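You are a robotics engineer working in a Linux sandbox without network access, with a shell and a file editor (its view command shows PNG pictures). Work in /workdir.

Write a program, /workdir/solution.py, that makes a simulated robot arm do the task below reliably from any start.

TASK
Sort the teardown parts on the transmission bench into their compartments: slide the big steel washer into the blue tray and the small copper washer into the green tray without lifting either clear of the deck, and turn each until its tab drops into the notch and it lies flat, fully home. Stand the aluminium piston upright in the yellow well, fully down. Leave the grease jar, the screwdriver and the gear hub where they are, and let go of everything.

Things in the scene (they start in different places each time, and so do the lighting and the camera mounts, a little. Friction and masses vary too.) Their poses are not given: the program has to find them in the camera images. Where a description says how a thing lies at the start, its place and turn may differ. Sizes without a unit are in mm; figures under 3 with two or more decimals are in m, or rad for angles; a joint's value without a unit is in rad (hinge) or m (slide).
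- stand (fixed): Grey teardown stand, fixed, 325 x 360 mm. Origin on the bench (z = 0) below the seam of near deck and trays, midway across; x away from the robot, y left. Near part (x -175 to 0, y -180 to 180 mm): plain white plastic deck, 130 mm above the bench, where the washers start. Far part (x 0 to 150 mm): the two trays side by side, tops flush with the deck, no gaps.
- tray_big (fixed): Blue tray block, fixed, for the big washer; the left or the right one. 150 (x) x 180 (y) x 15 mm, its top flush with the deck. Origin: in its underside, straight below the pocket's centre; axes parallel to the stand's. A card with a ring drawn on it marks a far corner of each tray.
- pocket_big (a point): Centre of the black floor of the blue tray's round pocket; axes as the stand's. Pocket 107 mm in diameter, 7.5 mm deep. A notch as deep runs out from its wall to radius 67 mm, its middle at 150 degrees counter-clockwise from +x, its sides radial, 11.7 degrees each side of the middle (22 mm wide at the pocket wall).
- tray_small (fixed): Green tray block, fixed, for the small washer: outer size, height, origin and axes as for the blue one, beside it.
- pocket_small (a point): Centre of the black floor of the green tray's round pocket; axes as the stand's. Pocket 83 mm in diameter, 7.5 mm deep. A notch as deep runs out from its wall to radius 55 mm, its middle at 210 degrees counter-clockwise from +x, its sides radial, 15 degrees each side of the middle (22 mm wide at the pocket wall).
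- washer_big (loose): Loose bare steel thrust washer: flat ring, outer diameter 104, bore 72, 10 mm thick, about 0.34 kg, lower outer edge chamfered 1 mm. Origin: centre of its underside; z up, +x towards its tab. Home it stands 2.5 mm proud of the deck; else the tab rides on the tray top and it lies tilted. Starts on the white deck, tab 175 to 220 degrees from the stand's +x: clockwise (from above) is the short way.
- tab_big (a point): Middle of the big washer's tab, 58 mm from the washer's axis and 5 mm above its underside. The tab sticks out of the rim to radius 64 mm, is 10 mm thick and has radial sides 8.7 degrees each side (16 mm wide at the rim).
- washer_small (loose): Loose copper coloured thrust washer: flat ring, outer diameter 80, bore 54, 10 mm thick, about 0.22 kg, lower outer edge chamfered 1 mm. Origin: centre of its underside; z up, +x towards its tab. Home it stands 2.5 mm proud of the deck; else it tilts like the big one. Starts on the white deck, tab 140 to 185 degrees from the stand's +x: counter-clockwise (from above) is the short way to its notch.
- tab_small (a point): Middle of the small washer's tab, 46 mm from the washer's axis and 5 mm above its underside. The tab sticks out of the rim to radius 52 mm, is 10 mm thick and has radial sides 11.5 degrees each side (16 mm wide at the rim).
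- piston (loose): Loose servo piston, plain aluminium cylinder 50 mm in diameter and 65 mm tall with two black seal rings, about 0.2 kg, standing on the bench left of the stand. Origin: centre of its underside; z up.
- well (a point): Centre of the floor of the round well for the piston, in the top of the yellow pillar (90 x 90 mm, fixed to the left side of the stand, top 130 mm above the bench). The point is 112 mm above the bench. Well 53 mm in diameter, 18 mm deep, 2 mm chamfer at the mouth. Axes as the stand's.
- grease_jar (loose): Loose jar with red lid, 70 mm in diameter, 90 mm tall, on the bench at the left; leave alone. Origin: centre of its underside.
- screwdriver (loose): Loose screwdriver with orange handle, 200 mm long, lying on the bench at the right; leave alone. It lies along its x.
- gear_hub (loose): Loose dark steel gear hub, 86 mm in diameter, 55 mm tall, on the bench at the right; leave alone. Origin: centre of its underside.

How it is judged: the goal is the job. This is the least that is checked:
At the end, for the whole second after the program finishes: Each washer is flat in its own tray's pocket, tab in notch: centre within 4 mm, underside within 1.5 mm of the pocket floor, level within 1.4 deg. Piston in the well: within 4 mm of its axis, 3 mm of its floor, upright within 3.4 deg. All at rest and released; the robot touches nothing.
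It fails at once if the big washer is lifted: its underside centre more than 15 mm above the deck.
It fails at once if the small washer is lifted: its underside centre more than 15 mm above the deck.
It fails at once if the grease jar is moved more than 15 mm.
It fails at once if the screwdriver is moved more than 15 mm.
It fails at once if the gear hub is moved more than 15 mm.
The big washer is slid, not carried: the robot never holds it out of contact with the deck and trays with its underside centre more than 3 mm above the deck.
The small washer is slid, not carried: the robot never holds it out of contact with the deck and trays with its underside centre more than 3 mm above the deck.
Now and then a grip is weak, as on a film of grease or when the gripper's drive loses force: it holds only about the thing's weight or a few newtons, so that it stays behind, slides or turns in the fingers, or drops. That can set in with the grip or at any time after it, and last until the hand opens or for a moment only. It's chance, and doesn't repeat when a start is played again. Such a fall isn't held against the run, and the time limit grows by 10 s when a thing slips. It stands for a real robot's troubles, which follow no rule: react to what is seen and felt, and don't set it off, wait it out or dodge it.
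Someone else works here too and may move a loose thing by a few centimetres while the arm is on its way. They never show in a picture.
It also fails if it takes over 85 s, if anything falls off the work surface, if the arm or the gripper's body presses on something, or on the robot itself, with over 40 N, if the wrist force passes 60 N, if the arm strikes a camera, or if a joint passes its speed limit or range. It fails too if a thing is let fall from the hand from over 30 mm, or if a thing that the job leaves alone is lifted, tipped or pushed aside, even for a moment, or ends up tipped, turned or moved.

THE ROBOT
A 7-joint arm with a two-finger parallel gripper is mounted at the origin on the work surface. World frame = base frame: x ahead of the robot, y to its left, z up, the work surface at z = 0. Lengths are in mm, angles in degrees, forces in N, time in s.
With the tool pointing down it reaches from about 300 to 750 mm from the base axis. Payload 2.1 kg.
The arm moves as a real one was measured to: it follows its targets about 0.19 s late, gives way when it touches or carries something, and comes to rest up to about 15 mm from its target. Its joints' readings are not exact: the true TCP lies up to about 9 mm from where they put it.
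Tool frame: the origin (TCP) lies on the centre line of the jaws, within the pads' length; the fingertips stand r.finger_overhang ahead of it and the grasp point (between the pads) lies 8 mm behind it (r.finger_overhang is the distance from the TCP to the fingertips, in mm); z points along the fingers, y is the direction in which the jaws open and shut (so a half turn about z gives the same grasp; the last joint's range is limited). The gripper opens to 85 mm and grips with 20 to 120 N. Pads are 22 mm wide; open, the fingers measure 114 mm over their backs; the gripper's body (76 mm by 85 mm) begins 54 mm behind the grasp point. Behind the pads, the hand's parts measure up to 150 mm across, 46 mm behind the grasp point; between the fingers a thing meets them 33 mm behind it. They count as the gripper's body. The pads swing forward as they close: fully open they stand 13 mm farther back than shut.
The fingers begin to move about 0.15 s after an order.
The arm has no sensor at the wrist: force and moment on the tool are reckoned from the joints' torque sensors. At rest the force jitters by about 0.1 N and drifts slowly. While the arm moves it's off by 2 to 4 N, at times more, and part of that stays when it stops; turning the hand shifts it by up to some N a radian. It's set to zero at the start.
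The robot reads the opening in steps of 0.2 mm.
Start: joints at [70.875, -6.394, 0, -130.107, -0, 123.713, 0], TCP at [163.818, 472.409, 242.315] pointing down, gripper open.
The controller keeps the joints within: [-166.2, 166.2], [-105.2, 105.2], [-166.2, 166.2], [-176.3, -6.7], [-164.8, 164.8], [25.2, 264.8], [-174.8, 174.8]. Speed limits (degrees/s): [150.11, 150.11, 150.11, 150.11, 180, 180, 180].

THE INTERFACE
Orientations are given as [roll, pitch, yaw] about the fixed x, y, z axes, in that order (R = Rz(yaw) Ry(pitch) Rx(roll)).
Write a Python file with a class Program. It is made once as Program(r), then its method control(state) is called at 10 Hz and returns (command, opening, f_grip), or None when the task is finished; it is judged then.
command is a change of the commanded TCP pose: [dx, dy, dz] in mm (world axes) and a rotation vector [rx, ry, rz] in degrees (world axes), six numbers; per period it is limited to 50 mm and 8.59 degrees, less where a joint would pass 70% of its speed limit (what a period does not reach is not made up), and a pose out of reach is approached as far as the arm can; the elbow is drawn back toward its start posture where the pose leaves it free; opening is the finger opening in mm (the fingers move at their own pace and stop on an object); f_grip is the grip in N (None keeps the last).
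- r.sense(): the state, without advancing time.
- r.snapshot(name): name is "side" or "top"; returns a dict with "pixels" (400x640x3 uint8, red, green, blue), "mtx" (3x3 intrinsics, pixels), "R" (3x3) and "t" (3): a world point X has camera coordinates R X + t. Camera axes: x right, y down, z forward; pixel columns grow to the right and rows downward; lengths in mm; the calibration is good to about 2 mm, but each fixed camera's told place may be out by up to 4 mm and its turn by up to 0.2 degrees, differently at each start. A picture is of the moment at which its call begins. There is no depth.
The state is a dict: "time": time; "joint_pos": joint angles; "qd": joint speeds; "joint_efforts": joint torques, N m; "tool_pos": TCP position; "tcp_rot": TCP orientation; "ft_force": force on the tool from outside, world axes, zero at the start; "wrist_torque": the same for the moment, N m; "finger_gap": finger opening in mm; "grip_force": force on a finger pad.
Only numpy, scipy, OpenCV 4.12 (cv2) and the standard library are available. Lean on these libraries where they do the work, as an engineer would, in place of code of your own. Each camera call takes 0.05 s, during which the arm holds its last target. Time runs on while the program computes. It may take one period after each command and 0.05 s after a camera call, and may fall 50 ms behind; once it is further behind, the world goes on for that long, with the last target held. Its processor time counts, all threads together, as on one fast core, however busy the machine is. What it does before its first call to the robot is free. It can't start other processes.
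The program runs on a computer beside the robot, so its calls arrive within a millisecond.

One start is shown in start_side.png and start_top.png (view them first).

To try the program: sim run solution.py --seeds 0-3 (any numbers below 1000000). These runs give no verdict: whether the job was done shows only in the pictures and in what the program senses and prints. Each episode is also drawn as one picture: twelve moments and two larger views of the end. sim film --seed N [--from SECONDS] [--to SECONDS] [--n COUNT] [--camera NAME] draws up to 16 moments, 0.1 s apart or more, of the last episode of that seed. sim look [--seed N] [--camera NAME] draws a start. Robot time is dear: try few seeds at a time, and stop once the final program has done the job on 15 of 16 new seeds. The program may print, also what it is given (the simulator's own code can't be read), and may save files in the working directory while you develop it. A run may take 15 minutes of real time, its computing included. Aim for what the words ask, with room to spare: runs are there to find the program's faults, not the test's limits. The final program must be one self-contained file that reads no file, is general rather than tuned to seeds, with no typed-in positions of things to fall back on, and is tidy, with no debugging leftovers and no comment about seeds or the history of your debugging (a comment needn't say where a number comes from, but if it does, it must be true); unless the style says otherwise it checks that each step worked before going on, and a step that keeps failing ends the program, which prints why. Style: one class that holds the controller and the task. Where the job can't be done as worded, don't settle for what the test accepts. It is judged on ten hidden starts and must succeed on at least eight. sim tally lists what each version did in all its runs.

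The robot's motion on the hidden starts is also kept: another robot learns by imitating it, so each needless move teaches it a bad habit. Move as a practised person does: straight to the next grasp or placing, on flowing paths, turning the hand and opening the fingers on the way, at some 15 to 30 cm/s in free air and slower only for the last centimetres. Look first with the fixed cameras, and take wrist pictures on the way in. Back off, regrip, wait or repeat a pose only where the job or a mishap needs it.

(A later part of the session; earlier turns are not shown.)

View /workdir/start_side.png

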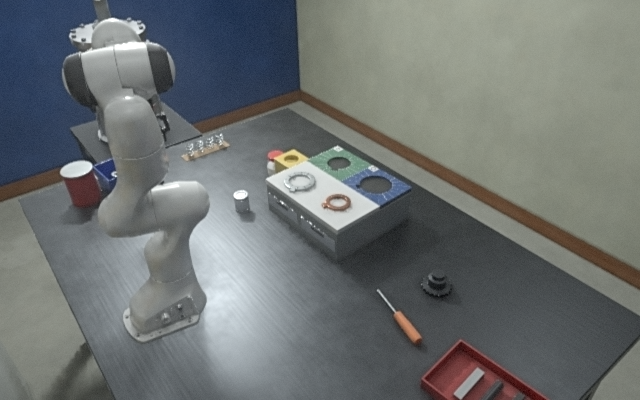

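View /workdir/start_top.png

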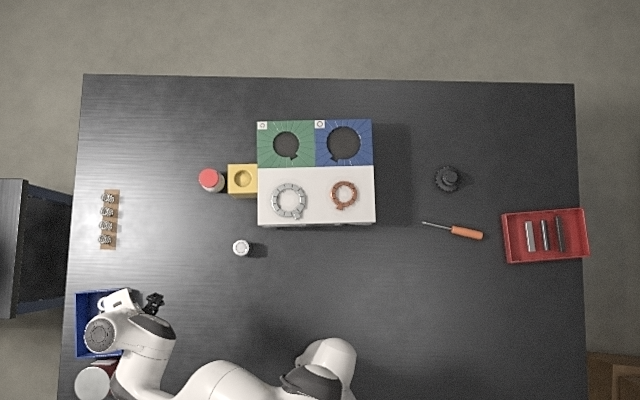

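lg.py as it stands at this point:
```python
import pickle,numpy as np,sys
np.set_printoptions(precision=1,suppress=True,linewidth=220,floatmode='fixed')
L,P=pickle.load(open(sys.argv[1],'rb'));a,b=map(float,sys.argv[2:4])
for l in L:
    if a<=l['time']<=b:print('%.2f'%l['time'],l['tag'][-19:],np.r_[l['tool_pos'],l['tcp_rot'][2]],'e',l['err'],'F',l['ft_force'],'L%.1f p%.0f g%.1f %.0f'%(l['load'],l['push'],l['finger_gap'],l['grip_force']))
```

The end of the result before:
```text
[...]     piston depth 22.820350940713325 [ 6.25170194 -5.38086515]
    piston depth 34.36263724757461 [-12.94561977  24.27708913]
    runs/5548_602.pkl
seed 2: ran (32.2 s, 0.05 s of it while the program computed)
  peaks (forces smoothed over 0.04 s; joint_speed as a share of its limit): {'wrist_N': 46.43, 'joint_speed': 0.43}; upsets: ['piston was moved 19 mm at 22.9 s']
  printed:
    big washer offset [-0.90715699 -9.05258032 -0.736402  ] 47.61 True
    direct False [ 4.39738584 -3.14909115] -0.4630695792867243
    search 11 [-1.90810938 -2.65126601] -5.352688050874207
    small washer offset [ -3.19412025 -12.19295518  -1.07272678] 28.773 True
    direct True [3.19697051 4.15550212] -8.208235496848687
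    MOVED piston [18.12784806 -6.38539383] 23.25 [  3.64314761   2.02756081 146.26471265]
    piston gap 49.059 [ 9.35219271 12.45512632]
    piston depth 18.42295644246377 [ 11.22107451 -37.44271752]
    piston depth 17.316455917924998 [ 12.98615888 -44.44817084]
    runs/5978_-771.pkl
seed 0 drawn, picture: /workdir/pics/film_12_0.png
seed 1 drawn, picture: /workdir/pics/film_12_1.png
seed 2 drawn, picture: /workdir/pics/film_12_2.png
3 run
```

```bash
cd /workdir; python3 lg.py runs/5548_602.pkl 0 14
```

```bash
cd /workdir; python3 lg.py runs/5978_-771.pkl 5 10; echo; python3 lg.py runs/5978_-771.pkl 20 33
```

View /workdir/pics/film_12_2.png

```text
0.00 /take_wash/approach [163.7 472.1 241.2  70.9] e [ 0.0  0.0  0.0  0.1 -0.0  0.0] F [0.0 0.0 0.0] L0.0 p0 g85.5 0
0.28 /take_wash/approach [163.7 472.1 241.1  70.9] e [ 0.5 -0.9 -0.1  0.1 -0.0 -0.1] F [-0.3  0.4  0.2] L0.2 p0 g85.5 0
0.38 /take_wash/approach [165.6 469.9 239.4  70.6] e [ 1.2 -3.1  1.1  0.2 -0.1 -0.2] F [-0.5  1.2 -0.5] L-0.5 p0 g79.9 0
0.53 /take_wash/approach [176.0 456.8 233.9  68.9] e [ 0.8 -6.6  4.3  0.3 -0.3 -0.0] F [-1.0  1.3  0.4] L0.4 p0 g59.0 0
0.63 /take_wash/approach [187.3 441.5 231.2  67.3] e [ 0.0 -9.1  4.5  0.5 -0.2 -0.0] F [-1.0  3.2 -0.3] L-0.3 p0 g43.9 0
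0.73 /take_wash/approach [203.3 417.9 230.3  65.3] e [-3.2 -6.8  2.6  0.7 -0.1 -0.0] F [-1.5  2.0 -0.7] L-0.7 p0 g28.2 0
0.88 /take_wash/approach [225.1 378.8 230.7  62.3] e [-5.1 -1.2 -2.3  0.2 -0.2 -0.1] F [ 0.4  0.9 -0.2] L-0.2 p0 g5.0 0
0.98 /take_wash/approach [234.8 356.4 229.0  60.3] e [-1.5 -1.2 -3.6 -0.2 -0.2 -0.1] F [-0.3  0.5  1.4] L1.4 p0 g3.9 0
1.08 /take_wash/approach [244.7 334.6 223.1  58.2] e [ 1.8 -1.7 -0.7 -0.2 -0.1 -0.0] F [-0.7  0.4  1.0] L1.0 p0 g3.9 0
1.23 /take_wash/approach [264.1 302.3 213.0  55.3] e [ 2.4 -2.9  4.8  0.5  0.0 -0.2] F [-1.3  1.3 -0.7] L-0.7 p0 g3.9 0
1.33 /take_wash/approach [279.5 281.0 210.2  53.3] e [ 0.3 -4.0  4.5  0.6 -0.2 -0.3] F [-1.0  0.6  0.1] L0.1 p0 g3.9 0
1.43 /take_wash/approach [297.5 256.2 211.0  50.9] e [-4.4 -1.5  0.7  0.1 -0.3  0.1] F [-0.6  1.7 -0.5] L-0.5 p0 g3.9 0
1.58 /take_wash/approach [317.0 217.4 211.5  47.6] e [-3.9  3.8 -4.3 -0.6 -0.2  0.3] F [ 0.0 -0.3 -0.3] L-0.3 p0 g3.9 0
1.68 /take_wash/approach [323.7 196.6 207.8  45.9] e [ 2.7  2.2 -3.6 -0.6  0.1 -0.0] F [-1.6  0.0  0.1] L0.1 p0 g3.9 0
1.78 /take_wash/approach [331.6 177.7 201.2  44.1] e [ 8.1 -1.3 -0.0 -0.3  0.4 -0.2] F [-2.7  0.8 -0.2] L-0.2 p0 g3.9 0
1.93 /take_wash/approach [352.3 148.7 194.1  41.0] e [ 7.3 -5.7  2.5 -0.4 -0.0 -0.3] F [-1.0  1.0 -0.7] L-0.7 p0 g3.9 0
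2.03 /take_wash/approach [370.1 125.8 192.8  38.9] e [ 2.8 -5.2  0.8 -0.5 -0.3 -0.2] F [-1.1  2.1 -0.4] L-0.4 p0 g3.9 0
2.13 /take_wash/approach [389.0  96.8 192.6  36.5] e [-2.8  1.5 -2.1 -0.3 -0.0  0.1] F [-1.4  0.8 -0.1] L-0.1 p0 g3.9 0
2.28 /take_wash/approach [404.5  58.8 187.6  33.5] e [ 1.7  5.9 -1.5 -0.1  0.4  0.1] F [-2.3 -0.3  0.1] L0.1 p0 g3.9 0
2.38 /take_wash/approach [409.8  42.5 183.1  31.9] e [ 9.7 -0.1  0.5  0.0  0.3 -0.3] F [-3.0  2.1 -0.7] L-0.7 p0 g3.9 0
2.48 /take_wash/approach [420.6  27.4 181.1  29.8] e [12.2 -7.3  0.5 -0.6 -0.0 -0.2] F [-3.7  1.5 -0.5] L-0.5 p0 g3.9 0
2.63 /take_wash/approach [451.5  -7.0 183.0  26.3] e [ 0.2 -4.7 -4.4 -1.3  0.2  0.3] F [-1.8  0.3  1.0] L1.0 p0 g3.9 0
2.73 take_wash/lower_unt [467.8 -33.0 179.5  24.8] e [-6.2  4.6 -8.2 -0.6  0.6  0.3] F [-1.2 -0.5  0.9] L0.0 p0 g3.9 0
2.83 take_wash/lower_unt [471.2 -52.0 167.7  23.7] e [-3.0 12.4 -3.3  0.6  0.1  0.4] F [-1.7 -0.9  0.4] L-0.4 p0 g3.9 0
2.93 take_wash/lower_unt [467.0 -54.6 155.2  23.1] e [ 4.6  9.4  7.8  0.7 -0.8  0.5] F [-3.1 -1.5 -0.6] L-1.0 p0 g3.9 0
3.03 take_wash/lower_unt [468.3 -44.8 150.8  23.1] e [ 4.2 -2.0 11.1 -0.1 -0.8  0.3] F [-1.5  0.0 -1.3] L-1.2 p0 g3.9 0
3.13 take_wash/lower_unt [475.4 -37.6 155.3  23.6] e [-2.9 -9.2  3.6 -0.3  0.0 -0.2] F [-2.1  2.1 -0.6] L-0.3 p0 g3.9 0
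3.23 take_wash/lower_unt [481.8 -43.2 161.0  23.7] e [-9.2 -3.6 -5.6  0.2  0.8 -0.2] F [-0.6  1.8  0.9] L0.8 p0 g3.9 0
3.33 take_wash/lower_unt [477.2 -56.4 158.1  22.9] e [-4.7  9.5 -6.1  0.5  0.4  0.5] F [-2.4  0.2  0.9] L0.6 p0 g3.9 0
3.43 take_wash/lower_unt [467.5 -62.1 147.5  22.5] e [ 5.1 15.3  1.0  0.0 -0.5  0.9] F [-2.0 -2.1  0.2] L-0.1 p0 g3.9 0
3.53 take_wash/lower_unt [466.4 -55.5 141.0  23.1] e [ 6.1  8.7  4.0 -0.2 -0.3  0.3] F [-0.8 -3.4  0.7] L0.3 p0 g3.9 0
3.63 take_wash/lower_unt [474.3 -42.5 143.6  24.1] e [-1.7 -4.3 -2.1 -0.2  0.7 -0.7] F [-2.2 -0.4 -0.4] L-0.5 p0 g3.9 0
3.73 take_wash/lower_unt [478.9 -33.1 143.5  24.2] e [ -6.3 -13.7  -5.5   0.1   0.8  -0.8] F [-2.0  2.2  2.1] L1.4 p0 g3.9 1
3.83 take_wash/lower_unt [477.6 -38.2 140.2  23.3] e [-5.0 -8.6 -5.8 -0.1  0.4  0.1] F [-1.3  4.1  4.3] L3.5 p0 g3.9 3
3.93 wash/fingers_s/wait [477.6 -47.2 140.1  22.7] e [-5.0  0.4  0.0 -0.8  0.7  0.7] F [-1.3  8.3 15.6] L14.8 p0 g3.9 8
4.03 wash/fingers_s/wait [478.1 -52.4 140.2  22.9] e [-5.5  5.6 -0.1 -1.0  1.0  0.5] F [-5.0  3.5 12.4] L11.6 p0 g3.9 7
4.13 wash/fingers_s/wait [477.0 -49.6 140.6  23.9] e [-4.4  2.8 -0.5 -0.0  0.7 -0.5] F [-1.3 -1.6  1.9] L1.1 p0 g9.9 1
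4.23 take_wash/fingers_s [474.4 -41.4 140.1  24.2] e [-1.8 -5.4 -0.8  0.9 -0.1 -0.8] F [-2.1 -0.7  3.2] L2.4 p0 g24.8 2
4.33 take_wash/fingers_s [473.0 -39.3 139.1  23.8] e [-0.5 -7.6 -0.8  0.8 -0.3 -0.4] F [-1.9  1.3  0.1] L-0.7 p0 g39.7 1
4.43 take_wash/fingers_s [472.3 -45.4 138.2  22.9] e [ 0.3 -1.4 -0.0 -0.3 -0.1  0.5] F [-3.5  4.2  4.7] L4.0 p0 g47.8 31
4.53 wash/slide_was/wait [472.8 -55.1 138.7  22.8] e [-0.3  8.3  0.0 -0.9  0.3  0.6] F [-2.2  0.5  0.3] L-0.5 p6 g47.8 30
4.68 wash/slide_was/wait [472.0 -56.9 138.0  24.2] e [ 0.6 10.1  0.0  0.6  0.0 -0.7] F [-2.6 -4.4  4.3] L3.5 p6 g47.8 31
4.78 wash/slide_was/wait [473.4 -48.4 138.4  24.4] e [-0.7  1.6  0.0  1.2  0.0 -1.0] F [-2.1 -3.1  3.7] L3.0 p6 g47.8 30
4.88 wash/slide_was/wait [474.8 -37.8 137.8  23.2] e [-1.1 -8.8  0.0  0.2  0.1 -0.0] F [-4.6 -3.4 10.3] L9.5 p6 g47.8 33
4.98 wash/slide_was/wait [477.2 -38.4 138.6  21.6] e [-0.6 -7.9  0.0 -0.8  0.2  1.1] F [-3.9  2.9  3.7] L2.9 p6 g47.8 31
5.08 wash/slide_was/wait [480.4 -46.9 138.5  20.7] e [ 1.6  1.2  0.0 -0.7  0.3  0.9] F [-4.4  3.5  3.8] L3.1 p6 g47.8 31
5.18 wash/slide_was/wait [485.3 -53.6 138.0  20.6] e [ 4.7  8.9  0.0  0.1  0.1 -0.4] F [-6.8  0.2  5.6] L4.8 p6 g47.8 31
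5.28 wash/slide_was/wait [493.5 -49.3 138.0  19.2] e [ 7.1  5.9  0.0  0.4 -0.2 -0.9] F [-5.9 -2.8  2.7] L1.9 p7 g47.8 31
5.38 wash/slide_was/wait [507.5 -38.8 138.0  16.3] e [ 5.6 -3.1  0.0  0.2 -0.1 -0.4] F [-5.8 -1.1  3.5] L2.7 p7 g47.8 31
5.48 wash/slide_was/wait [523.0 -32.7 138.1  13.4] e [ 3.8 -7.5  0.0 -0.1 -0.0 -0.1] F [-13.5   0.4  16.0] L15.2 p6 g47.8 35
5.58 wash/slide_was/wait [536.1 -35.5 138.6  11.4] e [ 4.6 -3.0  0.0  0.0 -0.2 -0.6] F [-7.2  1.8  5.2] L4.4 p6 g47.8 32
5.68 wash/slide_was/wait [549.6 -41.7 138.7   9.1] e [ 5.0  4.8  0.0  0.2 -0.2 -0.9] F [-6.3  1.7  4.2] L3.5 p6 g47.8 32
5.78 wash/slide_was/wait [563.8 -43.6 138.9   5.9] e [ 4.6  8.4  0.0  0.3 -0.1 -0.3] F [-6.4 -2.4  3.2] L2.4 p6 g47.8 32
5.88 wash/slide_was/wait [579.0 -38.0 139.0   2.9] e [ 3.4  4.6  0.0  0.3 -0.1  0.1] F [-6.5 -1.0  2.9] L2.2 p7 g47.8 32
5.98 wash/slide_was/wait [594.6 -29.5 139.0   0.8] e [ 1.7 -2.2  0.0  0.3 -0.0 -0.3] F [-7.0 -0.7  3.6] L2.8 p7 g47.8 32
6.08 wash/slide_was/wait [608.3 -25.3 139.0  -1.2] e [ 1.3 -4.8  0.0  0.3 -0.1 -0.9] F [-6.7  1.4  6.3] L5.5 p7 g47.8 33
6.18 wash/slide_was/wait [619.0 -27.0 139.0  -3.8] e [ 2.4 -1.7  0.0  0.2 -0.3 -0.5] F [-7.5  2.3  4.6] L3.8 p7 g47.8 32
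6.28 wash/slide_was/wait [628.4 -30.6 139.0  -6.5] e [ 2.6  3.1  0.0  0.1 -0.4  0.5] F [-9.0  2.9  4.6] L3.8 p7 g47.8 33
6.38 wash/slide_was/wait [636.7 -31.9 138.9  -8.0] e [ 1.2  5.3  0.0  0.1 -0.3  0.7] F [-8.8 -1.1  6.5] L5.8 p7 g47.8 33
6.48 wash/slide_was/wait [644.1 -28.9 137.7  -8.2] e [-1.9  2.8  0.0  0.2 -0.1  0.1] F [-2.5 -1.1 -1.0] L-1.7 p8 g47.8 31
6.58 wash/slide_was/wait [647.2 -27.4 132.5  -8.1] e [ 0.0  0.0  0.0  0.3 -0.3  0.0] F [-4.0 -2.0 -1.1] L-1.9 p9 g47.8 30
6.68 wash/slide_was/wait [647.4 -27.7 130.6  -8.6] e [-0.2  0.3  0.0  0.2 -0.5  0.5] F [-5.0  1.2  6.0] L5.3 p9 g48.0 35
6.78 wash/release_w/wait [647.5 -27.8 130.5  -8.6] e [ 0.0  0.0  0.0  0.0 -0.3  0.0] F [-7.3  2.6 10.5] L9.7 p0 g48.0 35
6.88 wash/release_w/wait [647.4 -27.8 130.8  -8.4] e [ 0.2 -0.0 -0.3 -0.3  0.2 -0.2] F [-5.7  2.6  8.1] L7.3 p0 g48.0 35
6.98 wash/release_w/wait [647.3 -27.8 131.1  -8.4] e [ 0.2 -0.0 -0.6 -0.3  0.4 -0.2] F [-3.2  1.9  4.0] L3.2 p0 g48.0 34
7.08 wash/release_w/wait [647.3 -27.8 131.0  -8.5] e [ 0.2 -0.0 -0.5 -0.0  0.3 -0.1] F [-2.3  0.7  0.5] L-0.3 p0 g48.0 33
7.18 wash/release_w/wait [647.4 -27.7 130.7  -8.4] e [ 0.1 -0.2 -0.2  0.4  0.0 -0.2] F [-4.2  0.3  2.1] L1.3 p0 g47.8 28
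7.28 wash/release_w/wait [648.4 -27.5 132.2  -8.4] e [-0.9 -0.3  0.9  0.4  0.1 -0.2] F [-4.2  0.7 -0.2] L-0.9 p0 g34.2 0
7.38 /take_wash/approach [649.8 -28.4 135.3  -8.6] e [-2.3  0.6  6.5  0.1  0.2  0.0] F [-3.8  0.2 -1.0] L-1.7 p0 g19.3 0
7.48 /take_wash/approach [650.4 -30.7 143.5  -8.9] e [-2.8  2.9 12.0 -0.1  0.1  0.3] F [-3.8  1.0 -1.2] L-1.9 p0 g4.8 0
7.58 /take_wash/approach [650.2 -30.7 158.6  -8.7] e [-2.7  2.9 10.5 -0.1 -0.1  0.1] F [-2.8  0.1 -1.4] L-2.2 p0 g3.9 0
7.68 /take_wash/approach [649.3 -26.5 177.0  -8.3] e [-3.0 -0.3  0.6  0.1  0.2 -0.3] F [-2.9  0.2  0.5] L-0.2 p0 g3.9 0
7.83 /take_wash/approach [644.2 -16.4 192.6  -8.4] e [ -6.7  -3.2 -12.6  -0.1   0.8  -0.3] F [-3.0  0.6  1.3] L0.6 p0 g3.9 0
7.93 /take_wash/approach [633.4 -10.0 187.5  -8.9] e [-7.9  0.3 -7.5 -0.3  0.2  0.0] F [-1.8 -0.8  2.4] L1.6 p0 g3.9 0
8.03 /take_wash/approach [616.4  -1.1 171.4  -9.1] e [-7.6  5.2  8.6 -0.2 -0.6  0.2] F [-3.4 -0.1  0.7] L-0.0 p0 g3.9 0
8.18 /take_wash/approach [588.7  25.0 158.6  -8.9] e [-9.3  3.4 21.4  0.3 -1.0 -0.4] F [-3.3 -0.5 -2.2] L-3.0 p0 g3.9 0
8.28 /take_wash/approach [571.8  48.5 169.2  -8.9] e [-12.5  -3.5  10.8   0.2  -0.6  -0.5] F [-2.5  0.0 -1.1] L-1.8 p0 g3.9 0
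8.38 /take_wash/approach [552.3  71.8 189.3  -9.3] e [-13.1 -10.3  -9.3  -0.3   0.5  -0.4] F [-2.1  3.2  1.0] L0.3 p0 g3.9 0
8.53 /take_wash/approach [511.2  88.6 198.0  -9.8] e [ -1.9  -2.2 -18.0  -0.3   0.6  -0.2] F [-5.0  1.5  2.3] L1.6 p0 g3.9 0
8.63 /take_wash/approach [486.6  92.3 182.4 -10.1] e [ 4.6  9.0 -4.8  0.0 -0.1 -0.1] F [-4.6 -0.5  1.9] L1.2 p0 g3.9 0
8.73 take_wash/lower_unt [470.7 103.7 160.4 -10.3] e [ 6.4  9.3  9.5  0.2 -0.5 -0.0] F [-3.6 -0.6 -1.9] L0.0 p0 g3.9 0
8.83 take_wash/lower_unt [464.0 123.2 151.7 -10.2] e [ 3.9 -2.6 11.5  0.2 -0.4 -0.2] F [-4.1  0.9 -2.4] L-0.3 p0 g3.9 0
8.93 take_wash/lower_unt [463.0 138.2 158.6 -10.0] e [  0.5 -14.1   3.5  -0.2   0.3  -0.4] F [-4.3  3.1 -2.4] L-0.2 p0 g3.9 0
9.03 take_wash/lower_unt [462.9 136.2 168.3 -10.4] e [ -0.3 -11.3  -7.2  -0.3   0.9  -0.1] F [-3.5  3.3  0.7] L2.8 p0 g3.9 0
9.13 wash/fingers_s/wait [460.3 121.4 168.4 -11.2] e [ 2.2  3.6  0.0 -0.3  0.6  0.7] F [-3.2  0.6  2.6] L4.8 p0 g3.9 0
9.23 wash/fingers_s/wait [455.7 109.5 158.1 -11.5] e [ 6.8 15.5 10.3 -0.1 -0.3  1.0] F [-3.2 -1.6 -0.7] L1.5 p0 g3.9 0
9.33 wash/fingers_s/wait [455.2 115.2 152.9 -10.7] e [ 7.4  9.8 15.6  0.1 -0.9  0.2] F [-4.1 -1.4 -2.4] L-0.3 p0 g9.9 0
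9.43 take_wash/fingers_s [461.8 133.6 163.3  -9.7] e [ 0.8 -8.6  5.4 -0.0 -0.3 -0.8] F [-3.2  1.0 -0.4] L1.7 p0 g24.8 0
9.53 take_wash/fingers_s [467.7 144.8 178.0  -9.8] e [ -5.1 -19.8  -9.0  -0.3   0.7  -0.7] F [-3.4  4.9  1.3] L3.5 p0 g39.7 0
9.63 take_wash/fingers_s [465.9 133.9 182.1 -10.8] e [ -3.4  -8.9 -13.1  -0.3   0.8   0.4] F [-4.2  2.9  2.7] L4.8 p0 g54.6 0
9.73 take_wash/fingers_s [457.6 110.9 171.9 -11.6] e [ 5.0 14.1 -2.9 -0.1 -0.3  1.2] F [-3.5 -0.9  0.9] L3.1 p0 g69.1 0
9.83 take_wash/fingers_s [453.0 102.4 160.7 -11.3] e [ 9.6 22.6  8.4 -0.0 -0.9  0.9] F [-4.7 -3.2 -1.6] L0.5 p0 g82.4 0
9.93 take_wash/fingers_s [457.4 118.5 161.0 -10.2] e [ 5.1  6.5  8.1 -0.0 -0.4 -0.3] F [-4.2 -1.7 -2.3] L-0.1 p0 g85.1 0
10.03 wash/slide_was/wait [465.1 144.3 172.0  -9.6] e [ -2.6 -19.4   0.0  -0.3   0.7  -0.9] F [-2.4  3.4  0.2] L2.4 p5 g85.1 0
10.18 wash/slide_was/wait [465.3 144.6 180.6 -10.5] e [ -2.7 -19.7   0.0  -0.1   0.3   0.0] F [-2.3  4.3  0.7] L2.8 p6 g85.1 0
10.28 wash/slide_was/wait [462.8 120.6 177.5 -11.4] e [-0.1  4.4  0.0  0.1 -0.5  1.0] F [-3.3  1.9  0.4] L2.6 p6 g85.1 0
10.38 wash/slide_was/wait [460.6  97.3 174.3 -11.2] e [ 3.1 28.0  0.0  0.1 -1.0  1.0] F [-4.2 -2.9 -0.3] L1.8 p7 g85.1 0
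10.48 wash/slide_was/wait [463.8 101.9 175.7  -9.8] e [ 2.7 24.2  0.0 -0.0 -0.2  0.3] F [-3.1 -3.0  1.3] L3.4 p7 g85.1 0
10.58 wash/slide_was/wait [468.3 131.5 177.4  -7.6] e [ 3.4 -3.9  0.0 -0.2  0.9 -0.7] F [-3.3  1.3  0.1] L2.2 p7 g85.1 0
10.68 wash/slide_was/wait [471.6 158.4 176.9  -5.6] e [  7.9 -28.7   0.0  -0.2   0.8  -1.0] F [-5.0  4.8  0.0] L2.2 p8 g85.1 0
10.78 wash/slide_was/wait [478.8 155.0 175.2  -4.5] e [ 10.9 -22.5   0.0   0.0  -0.3   0.3] F [-3.9  5.5  0.2] L2.3 p8 g85.1 0
10.88 wash/slide_was/wait [497.8 127.4 175.2  -2.8] e [ 4.1  8.5  0.0  0.1 -0.4  1.4] F [-2.3 -0.1 -0.5] L1.6 p9 g85.1 0
10.98 wash/slide_was/wait [518.5 105.3 175.7   0.1] e [-3.3 34.2  0.0  0.0  0.1  1.5] F [-2.4 -4.8  0.4] L2.5 p9 g85.1 0
11.08 wash/slide_was/wait [532.3 116.3 175.3   3.9] e [-3.7 27.0  0.0 -0.1  0.6  0.8] F [-2.7 -4.8  0.1] L2.3 p9 g85.1 0
11.18 wash/slide_was/wait [537.9 156.1 174.4   7.9] e [ 4.3 -9.0  0.0 -0.4  0.3 -0.1] F [-2.6  1.0 -0.2] L1.9 p10 g85.1 0
11.28 wash/slide_was/wait [542.6 189.6 173.4  11.5] e [ 13.0 -38.8   0.0  -0.3  -0.2  -0.5] F [-4.0  4.6  0.0] L2.2 p10 g85.1 0
11.38 wash/slide_was/wait [557.1 186.8 171.6  14.2] e [ 12.0 -32.2   0.0   0.1   0.0  -0.1] F [-3.9  6.5  0.9] L3.0 p10 g85.1 0
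11.48 wash/slide_was/wait [581.7 153.2 170.3  16.5] e [0.8 5.1 0.0 0.4 0.6 0.7] F [-2.7  1.0 -0.1] L2.0 p11 g85.1 0
11.58 wash/slide_was/wait [604.1 120.3 169.1  18.7] e [-9.2 41.4  0.0  0.4  0.6  1.3] F [-0.5 -4.2  0.2] L2.4 p11 g85.1 0
11.68 wash/slide_was/wait [614.7 123.7 166.7  21.3] e [-9.1 41.0  0.0 -0.1 -0.2  1.1] F [-1.4 -7.0 -0.3] L1.8 p12 g85.1 0
11.78 wash/slide_was/wait [615.8 164.6 164.2  24.7] e [-2.0  2.4  0.0 -0.7 -0.5 -0.3] F [-0.7 -2.0  0.5] L2.6 p12 g85.1 0
11.88 wash/slide_was/wait [612.6 208.1 161.4  27.7] e [  6.8 -39.5   0.0  -0.5  -0.2  -2.0] F [-1.6  5.7  0.1] L2.3 p13 g85.1 0
11.98 wash/slide_was/wait [612.2 216.8 157.6  28.4] e [ 0.0  0.0  0.0  0.4 -0.0 -0.0] F [-3.8  6.6  0.2] L2.4 p13 g85.1 0
12.08 wash/slide_was/wait [621.8 185.3 155.4  26.8] e [-9.6 31.4  0.0  1.1 -0.0  1.6] F [-2.2  1.8 -0.5] L1.7 p13 g85.1 0
12.18 wash/release_w/wait [630.5 152.7 154.3  26.5] e [ 0.0  0.0  0.0  0.2 -0.3  0.0] F [-0.6 -5.4  0.1] L2.2 p0 g85.1 0
12.28 wash/release_w/wait [630.1 155.1 152.2  27.7] e [ 0.3 -2.4  2.1 -0.8 -0.2 -1.2] F [-1.3 -3.2  0.7] L2.8 p0 g85.1 0
12.38 wash/release_w/wait [625.0 172.7 151.0  28.0] e [  5.4 -20.0   3.3  -1.0  -0.2  -1.5] F [-1.9  1.9 -1.1] L1.0 p0 g79.5 0
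12.48 wash/release_w/wait [625.6 172.0 152.5  26.7] e [  4.9 -19.3   1.8  -0.0   0.0  -0.3] F [-3.2  3.5 -0.3] L1.9 p0 g65.8 0
12.58 wash/release_w/wait [632.2 153.8 156.6  25.5] e [-1.8 -1.0 -2.2  0.8  0.3  1.0] F [-1.9  2.5 -0.1] L2.0 p0 g51.1 0
12.68 wash/release_w/wait [638.9 133.4 161.0  25.6] e [-8.5 19.3 -3.3  0.5  0.2  0.9] F [-1.3 -2.2  0.4] L2.5 p0 g35.6 0
12.78 place_pis/approach [639.2 131.7 164.7  26.1] e [-8.7 21.0  2.1 -0.7 -0.1  0.4] F [-1.7 -4.3 -1.4] L0.8 p0 g19.7 0
12.88 place_pis/approach [633.7 151.9 169.6  26.5] e [-3.3  0.8  6.5 -1.2 -0.2 -0.0] F [-0.8 -1.6 -1.0] L1.1 p0 g5.0 0
12.98 place_pis/approach [626.3 173.8 177.0  26.9] e [  4.2 -21.1   2.9  -0.2  -0.0  -0.4] F [-1.3  0.7 -0.7] L1.5 p0 g9.9 0
13.08 place_pis/approach [624.0 176.9 185.7  27.1] e [  6.0 -22.7  -5.7   0.9   0.4  -0.7] F [-3.1  5.3 -0.0] L2.1 p0 g24.8 0
13.18 place_pis/approach [629.5 157.7 190.4  26.3] e [ -1.4   2.2 -10.4   0.9   0.7   0.1] F [-2.3  1.0  1.2] L3.4 p0 g39.7 0
13.33 place_pis/approach [630.6 139.9 182.0  24.6] e [-9.2 39.9 -2.0 -0.9 -0.4  1.8] F [-0.4 -3.9  0.3] L2.5 p0 g61.9 0
13.43 place_pis/approach [625.1 154.5 173.8  25.4] e [-10.5  45.8   6.2  -1.3  -1.0   1.1] F [-0.4 -4.5 -0.5] L1.7 p0 g76.0 0
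13.53 place_pis/approach [614.8 192.8 171.0  27.3] e [-8.2 31.4  9.0  0.1 -0.7 -0.8] F [ 0.1 -4.0 -1.8] L0.4 p0 g84.9 0
13.68 place_pis/approach [590.0 277.2 179.1  27.9] e [  4.2 -16.0   0.9   1.1   1.0  -1.4] F [-2.9  3.4  0.1] L2.2 p0 g85.1 0
13.78 place_pis/approach [575.0 317.3 185.7  27.0] e [ 11.0 -31.4  -5.7   0.4   1.5  -0.6] F [-4.3  4.4  0.2] L2.4 p0 g85.1 0
13.88 place_pis/approach [567.3 323.7 186.3  26.2] e [ 10.4 -13.2  -6.3  -0.3   0.1   0.3] F [-4.1  3.3  0.0] L2.2 p0 g85.1 0
```

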